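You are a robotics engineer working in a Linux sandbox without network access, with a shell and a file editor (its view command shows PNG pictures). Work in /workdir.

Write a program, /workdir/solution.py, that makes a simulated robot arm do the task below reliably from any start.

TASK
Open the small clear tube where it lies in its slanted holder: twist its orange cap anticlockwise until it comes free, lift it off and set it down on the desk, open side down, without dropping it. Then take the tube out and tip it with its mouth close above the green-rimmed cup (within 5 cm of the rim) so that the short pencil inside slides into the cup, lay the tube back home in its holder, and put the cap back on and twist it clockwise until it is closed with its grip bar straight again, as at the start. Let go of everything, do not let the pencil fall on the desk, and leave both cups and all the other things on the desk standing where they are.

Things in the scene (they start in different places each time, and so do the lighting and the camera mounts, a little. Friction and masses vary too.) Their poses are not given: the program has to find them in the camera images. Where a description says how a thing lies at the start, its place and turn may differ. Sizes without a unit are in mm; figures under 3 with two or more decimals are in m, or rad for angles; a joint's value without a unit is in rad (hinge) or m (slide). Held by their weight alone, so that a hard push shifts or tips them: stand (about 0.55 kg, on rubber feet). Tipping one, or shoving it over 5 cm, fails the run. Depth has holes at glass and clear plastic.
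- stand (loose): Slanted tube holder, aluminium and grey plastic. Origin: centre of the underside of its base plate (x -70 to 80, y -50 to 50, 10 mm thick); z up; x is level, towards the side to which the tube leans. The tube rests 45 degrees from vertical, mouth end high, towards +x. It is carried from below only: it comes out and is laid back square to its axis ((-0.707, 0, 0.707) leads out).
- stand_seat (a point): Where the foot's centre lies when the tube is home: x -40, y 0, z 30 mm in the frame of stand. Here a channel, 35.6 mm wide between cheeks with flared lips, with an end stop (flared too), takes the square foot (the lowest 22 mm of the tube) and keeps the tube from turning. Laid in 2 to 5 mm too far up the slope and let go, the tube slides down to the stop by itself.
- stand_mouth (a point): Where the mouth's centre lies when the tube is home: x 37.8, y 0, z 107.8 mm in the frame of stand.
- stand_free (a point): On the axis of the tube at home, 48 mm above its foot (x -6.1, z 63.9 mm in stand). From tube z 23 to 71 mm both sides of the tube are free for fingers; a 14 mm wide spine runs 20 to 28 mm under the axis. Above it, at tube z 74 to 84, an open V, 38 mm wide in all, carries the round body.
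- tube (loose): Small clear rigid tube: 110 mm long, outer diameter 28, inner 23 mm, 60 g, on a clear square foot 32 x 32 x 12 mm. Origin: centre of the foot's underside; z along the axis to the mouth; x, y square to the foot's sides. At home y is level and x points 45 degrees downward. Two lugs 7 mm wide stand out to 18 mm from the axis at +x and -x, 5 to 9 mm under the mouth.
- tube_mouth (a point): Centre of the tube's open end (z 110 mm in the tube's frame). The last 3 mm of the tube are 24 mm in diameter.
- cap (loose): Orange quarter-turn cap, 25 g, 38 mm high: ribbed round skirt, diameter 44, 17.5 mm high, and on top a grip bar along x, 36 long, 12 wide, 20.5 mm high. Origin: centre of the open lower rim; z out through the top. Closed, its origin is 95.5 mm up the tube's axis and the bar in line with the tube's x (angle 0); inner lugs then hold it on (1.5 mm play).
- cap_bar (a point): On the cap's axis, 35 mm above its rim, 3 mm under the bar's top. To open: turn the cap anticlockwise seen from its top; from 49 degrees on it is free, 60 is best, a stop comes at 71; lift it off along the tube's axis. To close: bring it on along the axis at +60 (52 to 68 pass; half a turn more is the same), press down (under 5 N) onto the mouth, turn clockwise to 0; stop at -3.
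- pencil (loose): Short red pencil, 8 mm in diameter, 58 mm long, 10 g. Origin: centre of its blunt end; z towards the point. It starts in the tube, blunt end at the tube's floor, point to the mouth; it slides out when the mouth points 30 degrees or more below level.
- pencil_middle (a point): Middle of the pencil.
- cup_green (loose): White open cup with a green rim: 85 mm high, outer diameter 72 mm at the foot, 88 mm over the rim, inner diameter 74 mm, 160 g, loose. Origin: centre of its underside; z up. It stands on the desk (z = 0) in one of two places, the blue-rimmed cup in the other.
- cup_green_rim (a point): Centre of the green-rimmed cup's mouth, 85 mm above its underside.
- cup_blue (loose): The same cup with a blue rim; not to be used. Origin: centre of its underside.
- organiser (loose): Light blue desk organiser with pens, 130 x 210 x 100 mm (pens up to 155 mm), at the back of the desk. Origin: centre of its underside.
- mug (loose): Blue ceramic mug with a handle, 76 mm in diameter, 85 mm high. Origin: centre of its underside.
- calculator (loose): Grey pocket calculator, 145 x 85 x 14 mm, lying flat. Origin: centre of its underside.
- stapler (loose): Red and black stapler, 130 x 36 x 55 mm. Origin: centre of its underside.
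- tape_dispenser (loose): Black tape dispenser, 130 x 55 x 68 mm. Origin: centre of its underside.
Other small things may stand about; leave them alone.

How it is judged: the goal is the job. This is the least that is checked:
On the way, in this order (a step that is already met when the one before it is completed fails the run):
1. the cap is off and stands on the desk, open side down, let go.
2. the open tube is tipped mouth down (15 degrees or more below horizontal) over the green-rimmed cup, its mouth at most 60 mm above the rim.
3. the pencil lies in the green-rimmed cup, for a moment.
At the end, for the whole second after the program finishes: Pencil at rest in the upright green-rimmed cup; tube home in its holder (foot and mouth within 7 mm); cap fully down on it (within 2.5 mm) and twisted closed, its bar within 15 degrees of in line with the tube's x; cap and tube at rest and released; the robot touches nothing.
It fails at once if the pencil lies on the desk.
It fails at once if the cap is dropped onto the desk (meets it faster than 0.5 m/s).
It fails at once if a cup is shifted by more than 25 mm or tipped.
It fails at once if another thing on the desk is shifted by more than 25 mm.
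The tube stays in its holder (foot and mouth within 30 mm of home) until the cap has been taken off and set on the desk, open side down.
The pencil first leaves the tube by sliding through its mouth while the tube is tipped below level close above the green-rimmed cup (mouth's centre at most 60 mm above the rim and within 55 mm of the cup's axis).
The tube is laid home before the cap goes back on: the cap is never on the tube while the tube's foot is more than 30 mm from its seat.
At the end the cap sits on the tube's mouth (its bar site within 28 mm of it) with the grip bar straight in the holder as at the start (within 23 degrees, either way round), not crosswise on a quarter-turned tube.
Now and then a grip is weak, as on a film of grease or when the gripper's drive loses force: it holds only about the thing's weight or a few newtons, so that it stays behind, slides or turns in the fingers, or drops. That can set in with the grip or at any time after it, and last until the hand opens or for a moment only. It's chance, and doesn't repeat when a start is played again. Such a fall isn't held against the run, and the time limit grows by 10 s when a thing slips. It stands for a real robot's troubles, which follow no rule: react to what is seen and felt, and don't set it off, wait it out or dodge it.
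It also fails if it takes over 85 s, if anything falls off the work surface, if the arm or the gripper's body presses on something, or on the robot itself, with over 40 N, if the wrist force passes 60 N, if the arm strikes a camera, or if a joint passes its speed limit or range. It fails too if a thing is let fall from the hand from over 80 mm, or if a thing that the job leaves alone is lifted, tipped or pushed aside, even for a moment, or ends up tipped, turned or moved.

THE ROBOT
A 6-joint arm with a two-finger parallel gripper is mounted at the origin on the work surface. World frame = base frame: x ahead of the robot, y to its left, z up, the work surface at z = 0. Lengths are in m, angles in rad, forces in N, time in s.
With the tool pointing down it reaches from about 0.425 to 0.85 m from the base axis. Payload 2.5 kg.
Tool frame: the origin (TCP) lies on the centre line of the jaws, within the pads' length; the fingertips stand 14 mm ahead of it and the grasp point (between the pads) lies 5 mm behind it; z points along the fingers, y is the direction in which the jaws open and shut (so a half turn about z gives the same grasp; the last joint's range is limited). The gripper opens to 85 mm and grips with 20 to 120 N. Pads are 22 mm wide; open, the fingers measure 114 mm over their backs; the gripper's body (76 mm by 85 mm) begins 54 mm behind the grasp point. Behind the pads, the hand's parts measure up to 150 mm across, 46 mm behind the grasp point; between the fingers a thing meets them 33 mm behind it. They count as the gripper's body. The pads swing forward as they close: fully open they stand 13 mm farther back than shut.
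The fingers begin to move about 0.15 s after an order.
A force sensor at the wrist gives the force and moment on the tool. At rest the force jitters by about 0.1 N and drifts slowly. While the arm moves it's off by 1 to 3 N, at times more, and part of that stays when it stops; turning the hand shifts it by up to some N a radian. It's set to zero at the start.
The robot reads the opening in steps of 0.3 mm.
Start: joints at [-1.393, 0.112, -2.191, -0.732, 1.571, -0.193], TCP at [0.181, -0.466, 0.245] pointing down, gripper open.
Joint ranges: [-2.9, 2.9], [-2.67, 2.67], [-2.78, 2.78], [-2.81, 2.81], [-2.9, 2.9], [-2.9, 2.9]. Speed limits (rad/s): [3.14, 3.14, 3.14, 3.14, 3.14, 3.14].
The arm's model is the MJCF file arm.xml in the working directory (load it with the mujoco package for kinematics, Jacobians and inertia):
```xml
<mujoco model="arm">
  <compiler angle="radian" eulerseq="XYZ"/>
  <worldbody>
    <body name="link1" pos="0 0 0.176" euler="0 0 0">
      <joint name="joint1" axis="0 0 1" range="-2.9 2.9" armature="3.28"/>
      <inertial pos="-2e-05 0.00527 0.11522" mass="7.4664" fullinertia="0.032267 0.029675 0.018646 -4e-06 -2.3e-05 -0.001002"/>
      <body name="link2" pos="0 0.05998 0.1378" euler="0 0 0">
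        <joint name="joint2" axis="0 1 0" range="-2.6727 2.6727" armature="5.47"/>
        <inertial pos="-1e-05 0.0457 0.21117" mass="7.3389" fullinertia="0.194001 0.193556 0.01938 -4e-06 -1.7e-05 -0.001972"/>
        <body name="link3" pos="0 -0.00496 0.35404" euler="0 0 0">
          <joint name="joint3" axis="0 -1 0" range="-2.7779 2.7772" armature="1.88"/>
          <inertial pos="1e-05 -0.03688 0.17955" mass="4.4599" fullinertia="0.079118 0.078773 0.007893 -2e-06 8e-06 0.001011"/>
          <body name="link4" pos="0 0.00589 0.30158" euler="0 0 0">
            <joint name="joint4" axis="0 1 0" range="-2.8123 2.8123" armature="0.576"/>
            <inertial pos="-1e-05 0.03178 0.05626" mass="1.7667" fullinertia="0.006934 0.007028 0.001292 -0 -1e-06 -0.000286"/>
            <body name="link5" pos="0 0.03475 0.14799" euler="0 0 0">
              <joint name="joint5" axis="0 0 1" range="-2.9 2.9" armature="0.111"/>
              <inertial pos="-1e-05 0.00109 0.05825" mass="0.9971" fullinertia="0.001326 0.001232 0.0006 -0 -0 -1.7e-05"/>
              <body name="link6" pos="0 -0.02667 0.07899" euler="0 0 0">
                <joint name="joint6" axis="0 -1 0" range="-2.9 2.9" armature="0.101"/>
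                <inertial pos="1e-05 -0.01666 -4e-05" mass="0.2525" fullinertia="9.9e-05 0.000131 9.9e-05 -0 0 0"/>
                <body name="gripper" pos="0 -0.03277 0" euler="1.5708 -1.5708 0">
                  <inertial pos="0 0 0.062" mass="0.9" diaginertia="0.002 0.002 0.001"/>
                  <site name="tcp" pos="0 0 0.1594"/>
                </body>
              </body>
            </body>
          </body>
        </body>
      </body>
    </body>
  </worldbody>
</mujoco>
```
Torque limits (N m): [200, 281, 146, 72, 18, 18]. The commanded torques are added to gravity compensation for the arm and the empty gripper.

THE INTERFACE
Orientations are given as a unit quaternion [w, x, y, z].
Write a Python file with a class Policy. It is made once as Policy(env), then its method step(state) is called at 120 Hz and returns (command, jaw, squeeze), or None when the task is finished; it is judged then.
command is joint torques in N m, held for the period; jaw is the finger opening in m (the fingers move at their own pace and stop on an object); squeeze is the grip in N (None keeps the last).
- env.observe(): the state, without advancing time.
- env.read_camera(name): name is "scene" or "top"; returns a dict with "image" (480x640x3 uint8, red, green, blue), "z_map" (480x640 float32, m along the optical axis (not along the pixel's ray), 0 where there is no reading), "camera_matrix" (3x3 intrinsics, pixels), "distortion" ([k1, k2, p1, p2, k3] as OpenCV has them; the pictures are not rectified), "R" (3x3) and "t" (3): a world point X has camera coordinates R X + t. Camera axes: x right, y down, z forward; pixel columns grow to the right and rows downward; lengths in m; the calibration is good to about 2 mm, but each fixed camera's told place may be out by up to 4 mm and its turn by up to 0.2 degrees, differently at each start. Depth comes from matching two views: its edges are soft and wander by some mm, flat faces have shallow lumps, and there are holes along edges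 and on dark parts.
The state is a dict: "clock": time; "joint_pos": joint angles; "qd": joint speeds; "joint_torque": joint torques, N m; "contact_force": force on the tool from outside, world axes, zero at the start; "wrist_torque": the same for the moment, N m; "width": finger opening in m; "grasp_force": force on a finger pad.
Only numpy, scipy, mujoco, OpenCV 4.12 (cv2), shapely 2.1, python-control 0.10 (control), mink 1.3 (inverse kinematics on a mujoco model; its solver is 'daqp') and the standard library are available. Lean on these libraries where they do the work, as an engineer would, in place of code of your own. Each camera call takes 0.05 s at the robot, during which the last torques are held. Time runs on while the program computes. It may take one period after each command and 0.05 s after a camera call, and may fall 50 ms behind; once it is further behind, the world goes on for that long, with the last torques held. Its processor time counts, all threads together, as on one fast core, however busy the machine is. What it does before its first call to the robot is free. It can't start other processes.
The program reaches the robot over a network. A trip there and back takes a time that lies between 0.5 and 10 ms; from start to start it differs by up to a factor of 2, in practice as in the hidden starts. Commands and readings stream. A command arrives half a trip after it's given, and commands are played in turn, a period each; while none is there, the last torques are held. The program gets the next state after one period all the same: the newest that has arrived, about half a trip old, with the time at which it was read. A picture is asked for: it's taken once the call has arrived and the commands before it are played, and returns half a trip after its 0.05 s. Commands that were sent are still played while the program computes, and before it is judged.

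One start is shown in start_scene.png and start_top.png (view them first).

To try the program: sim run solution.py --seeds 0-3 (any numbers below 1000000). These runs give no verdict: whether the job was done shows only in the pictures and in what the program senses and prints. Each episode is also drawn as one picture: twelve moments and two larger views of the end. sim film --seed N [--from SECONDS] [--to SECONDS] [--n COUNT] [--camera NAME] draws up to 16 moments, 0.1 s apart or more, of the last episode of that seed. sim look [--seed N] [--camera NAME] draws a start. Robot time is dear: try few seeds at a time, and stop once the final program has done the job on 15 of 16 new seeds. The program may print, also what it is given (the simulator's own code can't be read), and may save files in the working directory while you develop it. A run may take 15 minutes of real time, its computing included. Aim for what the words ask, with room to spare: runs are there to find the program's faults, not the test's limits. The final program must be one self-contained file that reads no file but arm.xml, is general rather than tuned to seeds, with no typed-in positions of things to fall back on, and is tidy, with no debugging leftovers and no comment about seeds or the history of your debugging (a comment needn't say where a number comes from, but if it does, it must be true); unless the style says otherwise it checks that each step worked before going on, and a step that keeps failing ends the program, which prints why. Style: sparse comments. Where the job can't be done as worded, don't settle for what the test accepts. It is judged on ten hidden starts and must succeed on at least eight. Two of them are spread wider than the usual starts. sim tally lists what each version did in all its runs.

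```bash
cd /workdir; ls -la; sim --help; nproc; python -V
```

View /workdir/start_scene.png

View /workdir/start_top.png

```text
total 812
drwxr-xr-x  3 agent agent   4096 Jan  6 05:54 .
drwxr-xr-x 23 root  root    4096 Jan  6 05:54 ..
-rw-r--r--  1 agent agent   2103 Jan  1  1970 arm.xml
drwxr-xr-x  2 agent agent   4096 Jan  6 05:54 pics
-rw-r--r--  1 agent agent 441867 Jan  1  1970 start_scene.png
-rw-r--r--  1 agent agent 369193 Jan  1  1970 start_top.png
usage: sim [-h] {run,look,film,tally} ...

positional arguments:
  {run,look,film,tally}

options:
  -h, --help            show this help message and exit
4
Python 3.13.15
```

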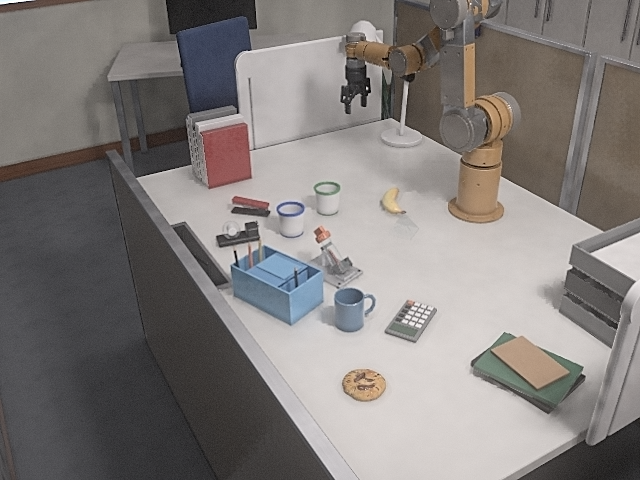

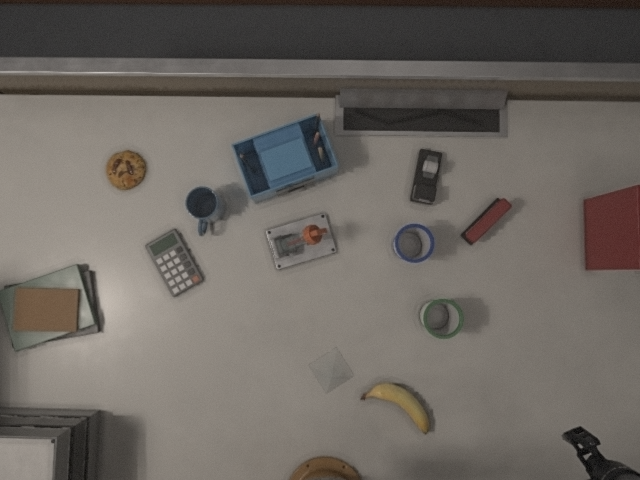

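```bash
cd /workdir; for c in run look film tally; do sim $c --help; done; sim tally; ls pics; python -c "import matplotlib; print(matplotlib.__version__)"; pip list 2>/dev/null
```

```text
usage: sim run [-h] [--seeds SEEDS] [--film] program

positional arguments:
  program

options:
  -h, --help     show this help message and exit
  --seeds SEEDS
  --film
usage: sim look [-h] [--seed SEED] [--camera CAMERA]

options:
  -h, --help       show this help message and exit
  --seed SEED
  --camera CAMERA
usage: sim film [-h] [--seed SEED] [--from START] [--to STOP] [--n N]
                [--camera CAMERA]

options:
  -h, --help       show this help message and exit
  --seed SEED
  --from START
  --to STOP
  --n N
  --camera CAMERA
usage: sim tally [-h] [program]

positional arguments:
  program

options:
  -h, --help  show this help message and exit
no runs yet
3.11.2
```

```bash
cd /workdir; mkdir -p dev data; cat > dev/grab.py <<'E'
import numpy as np, pickle, time, glob
class Policy:
    def __init__(s, env):
        s.env=env; d={'scene':[], 'top':[]}
        print(env.observe())
        for i in range(6):
            for n in d: d[n].append(env.read_camera(n))
        k=len(glob.glob('/workdir/data/g*.pkl'))
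        pickle.dump(d,open('/workdir/data/g%d.pkl'%k,'wb'))
        print(k, env.observe())
    def step(s, st): return None
E
time sim run dev/grab.py --seeds 0-0; ls data pics
```

```text
seed 0: ran (1.94 s)
  peaks (forces smoothed over 0.04 s; joint_speed as a share of its limit): {'wrist_N': 1.31, 'joint_speed': 0.03}
  printed:
    {'clock': 0.0, 'joint_pos': array([-1.39250178,  0.11631346, -2.19834719, -0.72690652,  1.57080144,
           -0.19251571]), 'qd': array([ 1.07047220e-03, -6.19081766e-04, -2.16159840e-03, -8.95272925e-04,
           -1.78154237e-03, -6.98580536e-05]), 'joint_torque': array([ 1.96696857e-02, -2.52394155e+01,  2.02649345e+01, -6.12069599e+00,
           -4.30391444e-03,  9.23956866e-03]), 'contact_force': array([0., 0., 0.]), 'wrist_torque': array([-4.96448958e-05, -6.98519544e-04,  4.22541737e-04]), 'grasp_force': 0.0, 'width': 0.085284}
    0 {'clock': 0.6417, 'joint_pos': array([-1.39249776,  0.11632751, -2.19834271, -0.72689942,  1.57079438,
           -0.19249018]), 'qd': array([-1.46649377e-03,  1.06867979e-03, -3.59349143e-04,  1.95769442e-03,
           -8.19071324e-06,  1.31665446e-03]), 'joint_torque': array([-4.67111136e-02, -2.49668633e+01,  1.98447493e+01, -5.52324714e+00,
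            1.32941885e-02, -1.76683772e-02]), 'contact_force': array([-0.21936427, -0.26301042,  0.14648436]), 'wrist_torque': array([-0.01257253,  0.0015976 , -0.01123364]), 'grasp_force': 0.0, 'width': 0.085284}
1 run
data:
g0.pkl

pics:

real	0m20.194s
user	0m0.063s
sys	0m0.000s
```

```bash
cd /workdir; sim run dev/grab.py --seeds 1-9 | grep -E "^seed|^    [0-9]" | cut -c1-60; ls data pics; python - <<'E'
import pickle,numpy as np
np.set_printoptions(precision=4,suppress=True)
for k in range(3):
  d=pickle.load(open(f'data/g{k}.pkl','rb'))
  for n in d:
    c=d[n][0]; print(n,c.keys(),c['camera_matrix'],c['distortion'],c['R'],-c['R'].T@c['t'])
E
```

```text
seed 1: ran (1.92 s)
    1 {'clock': 0.625, 'joint_pos': array([-1.39249298,  0.1
seed 2: ran (1.93 s)
    3 {'clock': 0.6333, 'joint_pos': array([-1.39250233,  0.
seed 3: ran (1.94 s)
    2 {'clock': 0.6417, 'joint_pos': array([-1.39250289,  0.
seed 4: ran (1.94 s)
    4 {'clock': 0.6417, 'joint_pos': array([-1.39250042,  0.
seed 5: ran (1.95 s)
    6 {'clock': 0.65, 'joint_pos': array([-1.39250907,  0.11
seed 6: ran (1.95 s)
    7 {'clock': 0.65, 'joint_pos': array([-1.39249881,  0.11
seed 7: ran (1.92 s)
    5 {'clock': 0.625, 'joint_pos': array([-1.39250809,  0.1
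seed 8: ran (1.93 s)
    8 {'clock': 0.6333, 'joint_pos': array([-1.39249581,  0.
seed 9: ran (1.94 s)
    9 {'clock': 0.6417, 'joint_pos': array([-1.39249422,  0.
data:
g0.pkl
g1.pkl
g2.pkl
g3.pkl
g4.pkl
g5.pkl
g6.pkl
g7.pkl
g8.pkl
g9.pkl

pics:
scene dict_keys(['image', 'z_map', 'camera_matrix', 'distortion', 'R', 't']) [[646.0913   0.     323.8713]
 [  0.     646.0913 234.1466]
 [  0.       0.       1.    ]] [-0.0785  0.      0.      0.      0.    ] [[-0.8779  0.4787  0.0071]
 [ 0.2486  0.4685 -0.8478]
 [-0.4092 -0.7425 -0.5303]] [1.3423 1.4023 1.0567]
top dict_keys(['image', 'z_map', 'camera_matrix', 'distortion', 'R', 't']) [[513.538    0.     307.6201]
 [  0.     513.538  230.3791]
 [  0.       0.       1.    ]] [-0.0081  0.      0.      0.      0.    ] [[-0.0059 -1.      0.0022]
 [-0.9966  0.0057 -0.0821]
 [ 0.0821 -0.0027 -0.9966]] [0.5161 0.0298 1.2335]
scene dict_keys(['image', 'z_map', 'camera_matrix', 'distortion', 'R', 't']) [[646.0913   0.     323.8713]
 [  0.     646.0913 234.1466]
 [  0.       0.       1.    ]] [-0.0785  0.      0.      0.      0.    ] [[-0.8734  0.487   0.0059]
 [ 0.251   0.4604 -0.8515]
 [-0.4174 -0.7422 -0.5244]] [1.3442 1.3803 1.0203]
top dict_keys(['image', 'z_map', 'camera_matrix', 'distortion', 'R', 't']) [[513.538    0.     307.6201]
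 [  0.     513.538  230.3791]
 [  0.       0.       1.    ]] [-0.0081  0.      0.      0.      0.    ] [[-0.0202 -0.9998 -0.0013]
 [-0.9956  0.0202 -0.0916]
 [ 0.0917 -0.0006 -0.9958]] [0.5011 0.0396 1.2562]
scene dict_keys(['image', 'z_map', 'camera_matrix', 'distortion', 'R', 't']) [[646.0913   0.     323.8713]
 [  0.     646.0913 234.1466]
 [  0.       0.       1.    ]] [-0.0785  0.      0.      0.      0.    ] [[-0.8745  0.485  -0.0065]
 [ 0.2599  0.4571 -0.8506]
 [-0.4095 -0.7455 -0.5258]] [1.3608 1.391  1.0456]
top dict_keys(['image', 'z_map', 'camera_matrix', 'distortion', 'R', 't']) [[513.538    0.     307.6201]
 [  0.     513.538  230.3791]
 [  0.       0.       1.    ]] [-0.0081  0.      0.      0.      0.    ] [[ 0.0233 -0.9997 -0.0099]
 [-0.9981 -0.0227 -0.0572]
 [ 0.0569  0.0112 -0.9983]] [0.524  0.0406 1.2606]
```

```bash
cd /workdir; mv data/g2.pkl data/s3.pkl; mv data/g3.pkl data/s2.pkl; mv data/g6.pkl data/s5.pkl; mv data/g7.pkl data/s6.pkl; mv data/g5.pkl data/s7.pkl; for k in 0 1 4 8 9; do mv data/g$k.pkl data/s$k.pkl; done
cat > dev/v1.py <<'E'
import pickle,numpy as np,cv2
D=[pickle.load(open(f'data/s{k}.pkl','rb')) for k in range(10)]
def av(d,n): return np.mean([c['image'] for c in d[n]],0)
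ims=[av(d,'top').astype(np.uint8) for d in D]
cv2.imwrite('pics/a.png',np.vstack([np.hstack(ims[i*3+1:i*3+4]) for i in range(3)])[...,::-1])
def proj(c,X):
    p=c['camera_matrix']@(c['R']@X+c['t']);return p[:2]/p[2]
rows=[]
for n in ['top','scene']:
  r=[];rz=[]
  for d in D[:4]:
    c=d[n][0];im=av(d,n);u,v=proj(c,np.array([.6,.04,.04])).astype(int)
    r.append(cv2.resize(im[v-60:v+60,u-60:u+60],None,fx=4,fy=4,interpolation=cv2.INTER_CUBIC).clip(0,255))
    z=c['z_map'];uu,vv=np.meshgrid(np.arange(640),np.arange(480))
    xy=cv2.undistortPoints(np.stack([uu,vv],-1).reshape(-1,1,2).astype(float),c['camera_matrix'],c['distortion']).reshape(480,640,2)
    P=(np.dstack([xy*z[...,None],z])-c['t'])@c['R']
    h=cv2.applyColorMap(((P[...,2]+.01)/.15*255).clip(0,255).astype(np.uint8),cv2.COLORMAP_TURBO)[...,::-1].copy();h[z==0]=0
    rz.append(cv2.resize(h[v-60:v+60,u-60:u+60],None,fx=4,fy=4,interpolation=cv2.INTER_NEAREST))
  rows+= [np.hstack(r),np.hstack(rz)]
cv2.imwrite('pics/b.png',np.vstack(rows).astype(np.uint8)[...,::-1])
E
python dev/v1.py
```

View /workdir/pics/a.png

View /workdir/pics/b.png

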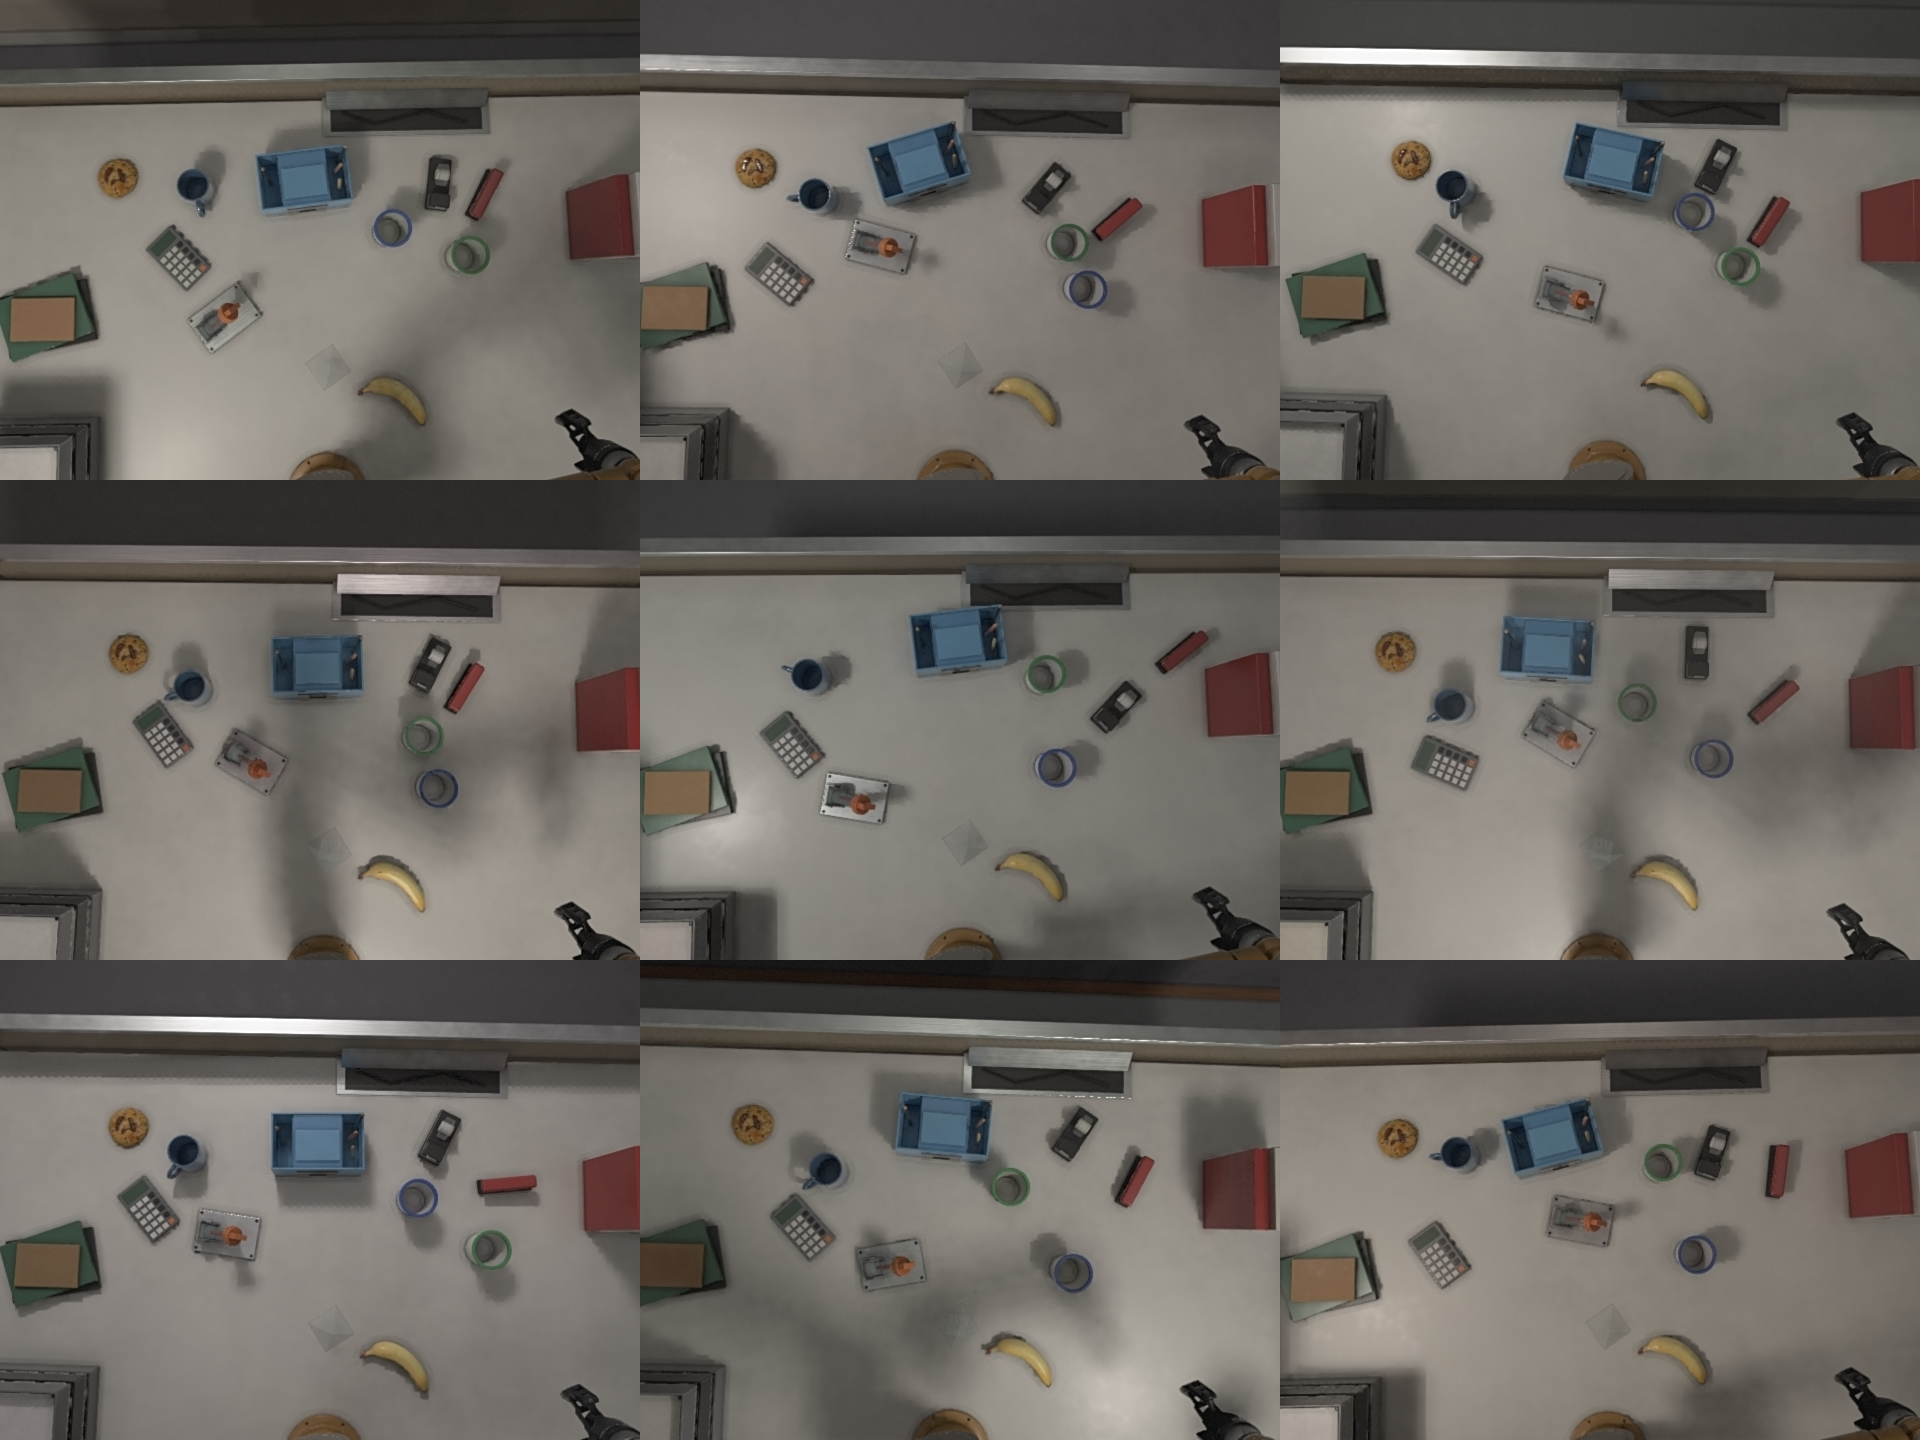

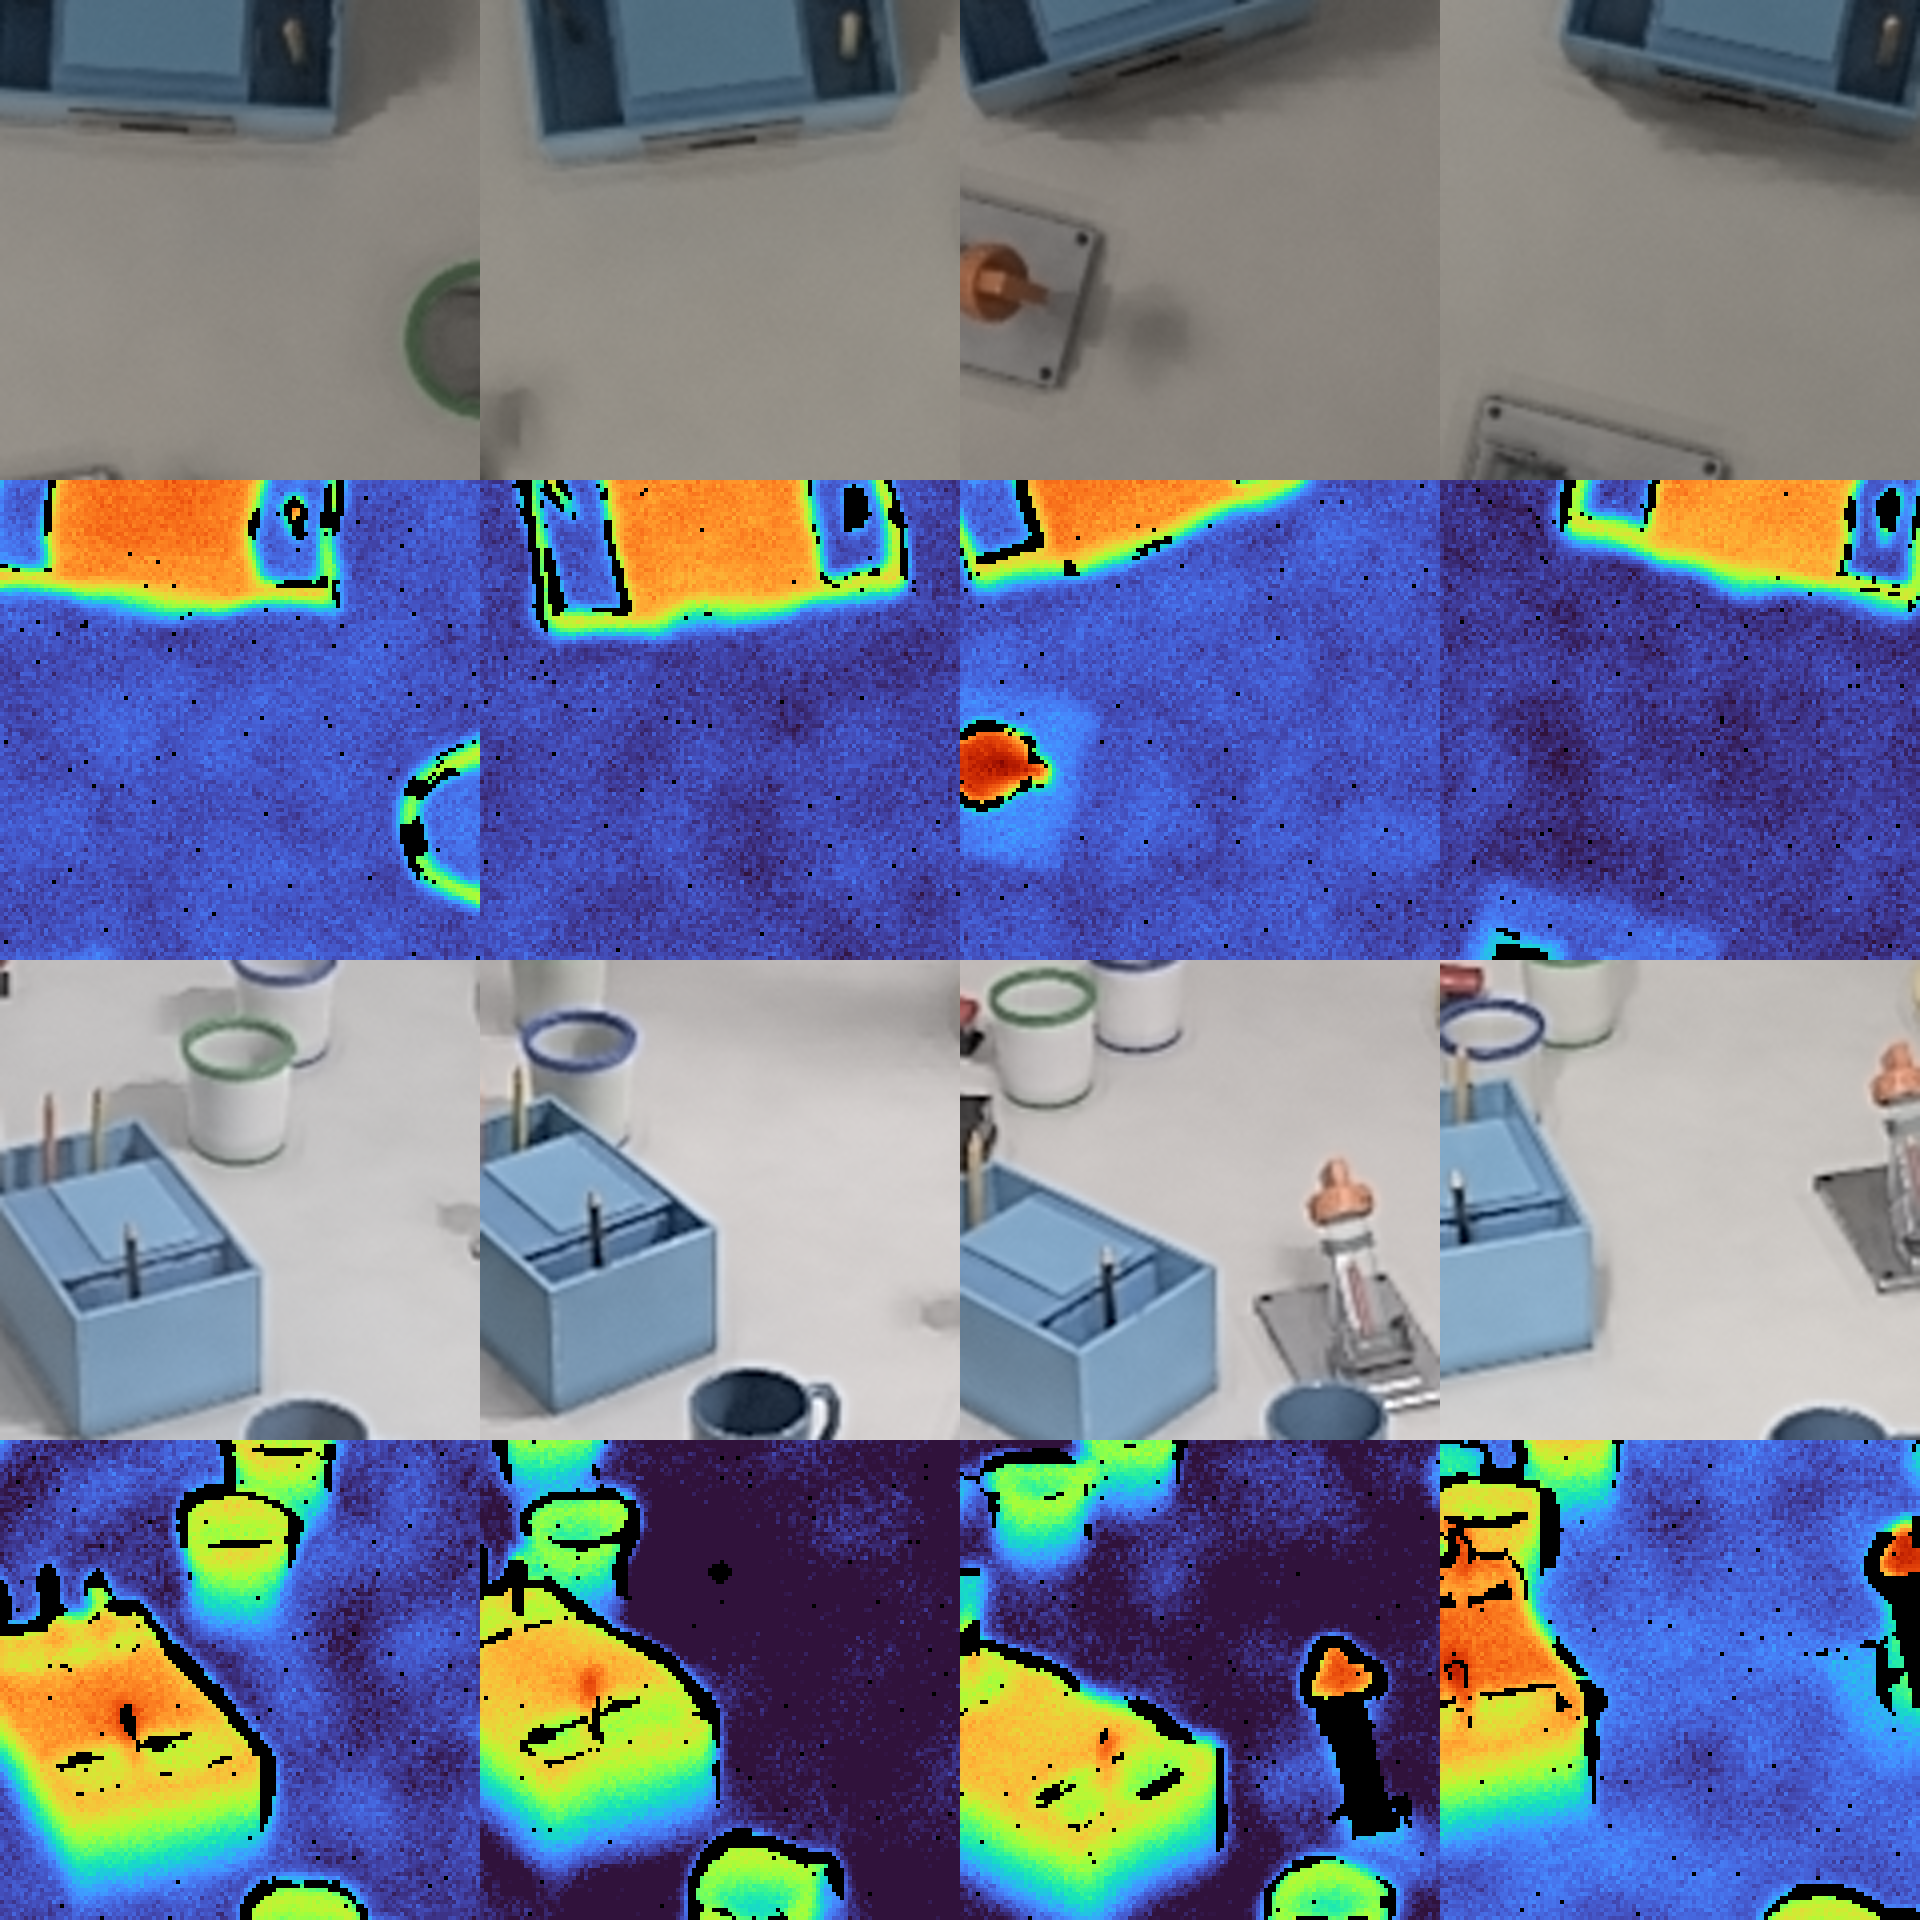

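```bash
cd /workdir; cat > dev/v2.py <<'E'
import pickle,numpy as np,cv2
D=[pickle.load(open(f'data/s{k}.pkl','rb')) for k in range(10)]
def av(d,n): return np.mean([c['image'] for c in d[n]],0)
def proj(c,X):
    return cv2.projectPoints(np.array(X,float).reshape(-1,3),cv2.Rodrigues(c['R'])[0],c['t'],c['camera_matrix'],c['distortion'])[0].reshape(-1,2)
T=[];S=[]
for d in D:
    im=av(d,'top');c=d['top'][0]
    hsv=cv2.cvtColor(im.astype(np.uint8),cv2.COLOR_RGB2HSV)
    m=((hsv[...,0]<13)&(hsv[...,0]>4)&(hsv[...,1]>130)).astype(np.uint8);m[:200]=0;m[350:]=0;m[:,:190]=0;m[:,400:]=0
    n,l,st,ce=cv2.connectedComponentsWithStats(m);i=1+st[1:,4].argmax();u,v=ce[i]
    r=c['R'].T@np.linalg.inv(c['camera_matrix'])@[u,v,1];o=-c['R'].T@c['t'];X=o+r*(.115-o[2])/r[2];print(X,im[int(v),int(u)])
    u=int(u)-8;v=int(v)
    T.append(cv2.resize(im[v-48:v+48,u-48:u+48]*1.4,None,fx=4,fy=4,interpolation=cv2.INTER_CUBIC).clip(0,255))
    u,v=proj(d['scene'][0],X+[0,.03,-.06])[0].astype(int);im=av(d,'scene')
    S.append(cv2.resize(im[v-48:v+48,u-48:u+48],None,fx=4,fy=4,interpolation=cv2.INTER_CUBIC).clip(0,255))
cv2.imwrite('pics/b.png',np.vstack([np.hstack(x) for x in (T[:5],S[:5],T[5:],S[5:])]).astype(np.uint8)[...,::-1])
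E
python dev/v2.py
```

View /workdir/pics/b.png

```text
[0.41329524 0.15664584 0.115     ] [141.16666667  94.5         69.        ]
[0.42977853 0.21640774 0.115     ] [151.16666667  99.          73.5       ]
[0.56977483 0.15900956 0.115     ] [153.5        100.          71.66666667]
[0.43494868 0.06645035 0.115     ] [144.5         93.5         68.33333333]
[0.4789657  0.15409005 0.115     ] [95.33333333 50.66666667 31.66666667]
[0.39486023 0.22230258 0.115     ] [131.83333333  83.66666667  63.33333333]
[0.54275869 0.0691633  0.115     ] [113.          71.66666667  50.66666667]
[0.49920207 0.21063521 0.115     ] [134.          83.          55.16666667]
[0.43760083 0.11951398 0.115     ] [97.5        60.5        39.83333333]
[0.54343656 0.02355791 0.115     ] [137.83333333  84.33333333  58.        ]
```

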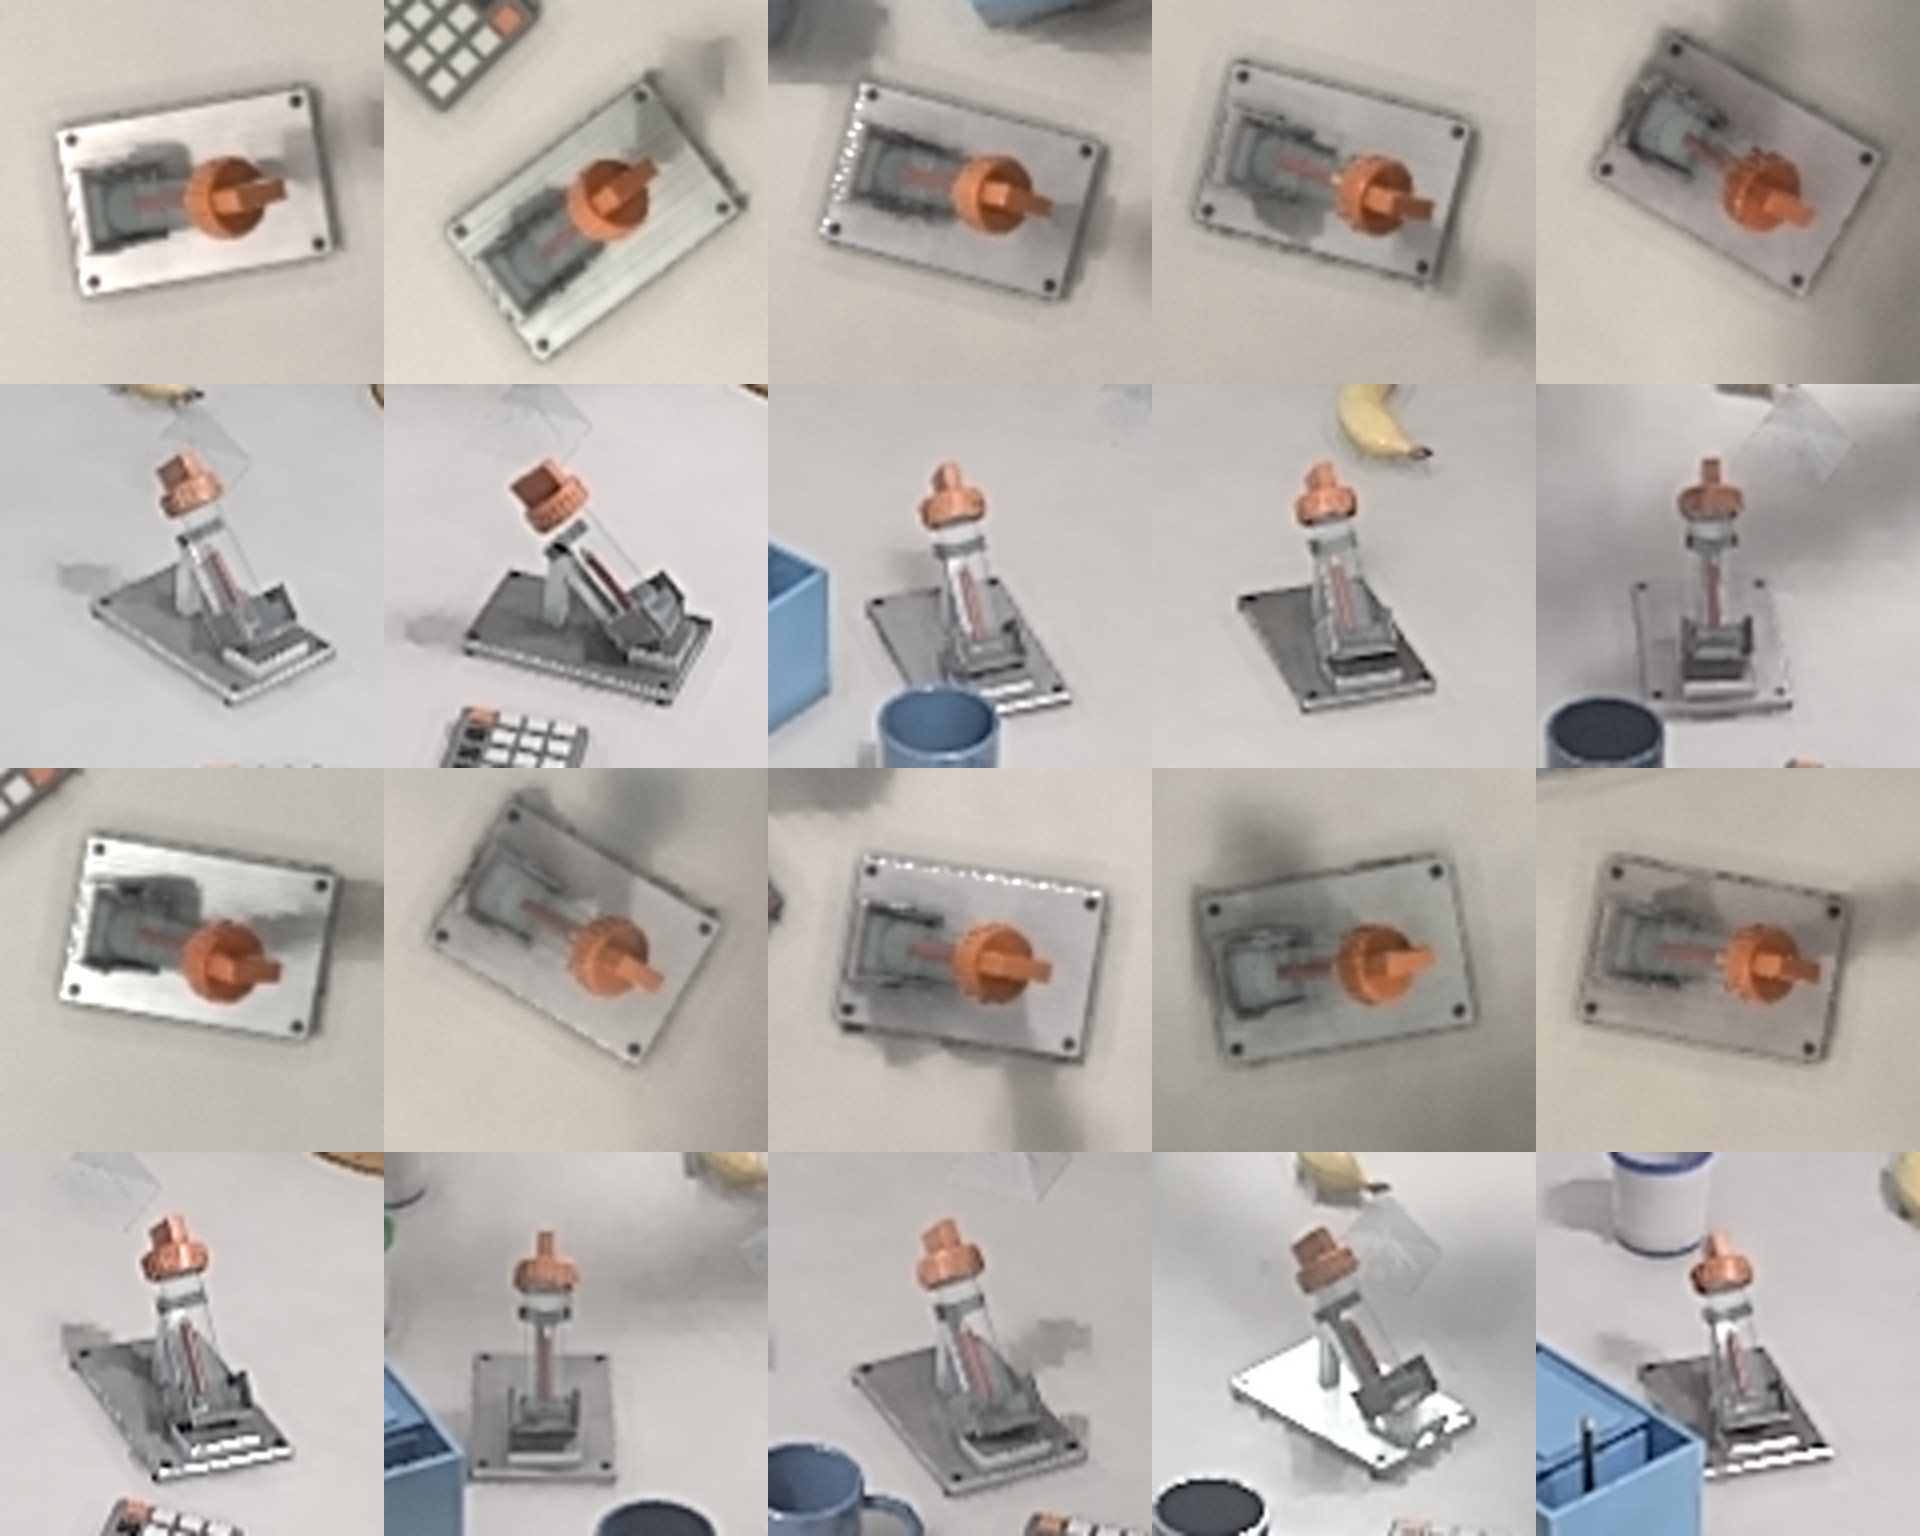

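```bash
cd /workdir; cat > dev/sysid.py <<'E'
import numpy as np, mujoco, pickle
from scipy.spatial.transform import Rotation as Rot
DT=1/120
m=mujoco.MjModel.from_xml_path('arm.xml'); m.opt.gravity[:]=0; d=mujoco.MjData(m)
def fk(q):
    d.qpos[:]=q; mujoco.mj_kinematics(m,d); return d.site_xpos[0].copy(), d.site_xmat[0].reshape(3,3).copy()
def ik(p,R):
    z=R[:,2];W=p-.21884*z;r=np.hypot(W[0],W[1]);q1=np.arctan2(W[1],W[0])-np.arcsin(.09566/r)
    c,s=np.cos(q1),np.sin(q1);zx=c*z[0]+s*z[1];zy=-s*z[0]+c*z[1]
    q5=np.arccos(-zy);th=np.arctan2(-z[2],zx)
    a=c*W[0]+s*W[1]-.22698*np.sin(th);b=W[2]-.3138-.22698*np.cos(th)
    e=np.arccos((a*a+b*b-.35404**2-.30158**2)/(2*.35404*.30158))
    q2=np.arctan2(a,b)-np.arctan2(.30158*np.sin(e),.35404+.30158*np.cos(e))
    z5=np.array([c*np.sin(th),s*np.sin(th),np.cos(th)])
    return np.array([q1,q2,-e,th-q2-e,q5,np.arctan2(z5@-R[:,1]*-1,z5@R[:,0])*-1])
def down(yaw): return Rot.from_euler('z',yaw).as_matrix()@np.diag([1.,-1,-1])
class Policy:
    def __init__(s,env):
        s.env=env;s.g=s.run();s.log=[];s.jaw=.085;s.I=np.zeros(6);s.H=None;s.pics=[];s.w=20;s.tag=0
    def mv(s,q,T):
        q0=s.q.copy()
        for t in np.arange(1,int(T/DT)+1)/int(T/DT):
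            s.q=q0+(q-q0)*t**3*(10-15*t+6*t*t);yield
    def wait(s,T):
        for i in range(int(T/DT)): yield
    def pic(s):
        s.pics.append((s.st,{n:s.env.read_camera(n) for n in('top','scene')}))
    def run(s):
        yield from s.wait(.3)
        yield from s.mv(ik(np.array([.5,0,.3]),down(0)),2);yield from s.wait(.6);s.pic()
        s.jaw=0;yield from s.wait(1.2);s.jaw=.03;yield from s.wait(.7)
        q=s.q.copy()
        yield from s.mv(q+[.2,.15,.35,.3,.8,1],1.2);yield from s.wait(.5);s.pic()
        yield from s.mv(q+[-.2,-.15,.2,-.3,-.8,-1],1.8);yield from s.wait(.5);s.pic()
        yield from s.mv(q,1.2);yield from s.wait(.4)
        yield from s.mv(q+.02,1);yield from s.mv(q,1)
        for j in (.03,0,.06):
            s.jaw=j
            yield from s.mv(ik(np.array([.45,-.05,.03]),down(0)),1.5 if j==.03 else .6);yield from s.wait(.4)
            z=.03;f0=s.st['contact_force'][2];s.tag=1
            while s.st['contact_force'][2]-f0<6 and z>-.005:
                z-=.015*DT;s.q=ik(np.array([.45,-.05,z]),down(0));yield
            print(j,z,fk(s.st['joint_pos'])[0]);yield from s.wait(.2);s.tag=0
            yield from s.mv(ik(np.array([.45,-.05,.03]),down(0)),.5)
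        pickle.dump((s.log,s.pics),open('/workdir/data/id.pkl','wb'))
    def step(s,st):
        s.st=st
        if s.H is None: s.q=st['joint_pos'].copy();s.H=[s.q]*4
        try: next(s.g)
        except StopIteration: return None
        s.H=s.H[1:]+[s.q];H=s.H
        e=H[1]-st['joint_pos'];ed=(H[2]-H[0])/2/DT-st['qd'];s.I+=e*DT
        d.qpos[:]=st['joint_pos'];d.qvel[:]=(H[3]-H[1])/2/DT;mujoco.mj_forward(m,d)
        d.qacc[:]=np.clip((H[3]-2*H[2]+H[1])/DT**2,-15,15)+s.w**2*e+1.6*s.w*ed+s.w**3*.2*s.I
        tau=np.zeros(6);mujoco.mj_mulM(m,d,tau,d.qacc);tau+=d.qfrc_bias
        s.log.append(dict(st,ref=H[1],tau=tau,jaw=s.jaw,tag=s.tag))
        return tau,s.jaw,40
if __name__=='__main__':
    for q in ([-1.393, 0.112, -2.191, -0.732, 1.571, -0.193],[.3,.4,-2,-.5,1,1]):
        print(ik(*fk(q)),fk(q))
    print(ik(np.array([.5,0,.3]),down(0)))
E
python dev/sysid.py; sim look --seed 0 --camera top
```

```text
[-1.39300044  0.11199963 -2.19099972 -0.73199865  1.5710036  -0.19299676] (array([ 0.18099824, -0.46612748,  0.24512627]), array([[ 3.62354325e-01, -9.32040404e-01,  1.67864179e-04],
       [-9.32040405e-01, -3.62354282e-01,  2.37815322e-04],
       [-1.60827185e-04, -2.42629608e-04, -9.99999958e-01]]))
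[ 0.29999982  0.40000065 -2.00000232 -0.50000674  1.00000193  1.00000149] (array([0.48131681, 0.12525362, 0.16986985]), array([[ 0.83811863, -0.53620317, -0.10021636],
       [-0.48191826, -0.6417707 , -0.59656111],
       [ 0.25556203,  0.54828508, -0.79628608]]))
[-0.19250681  0.00446449 -2.083077   -0.51674515  1.57079633 -0.19250681]
picture: /workdir/pics/look_1.png
```

View /workdir/pics/look_1.png

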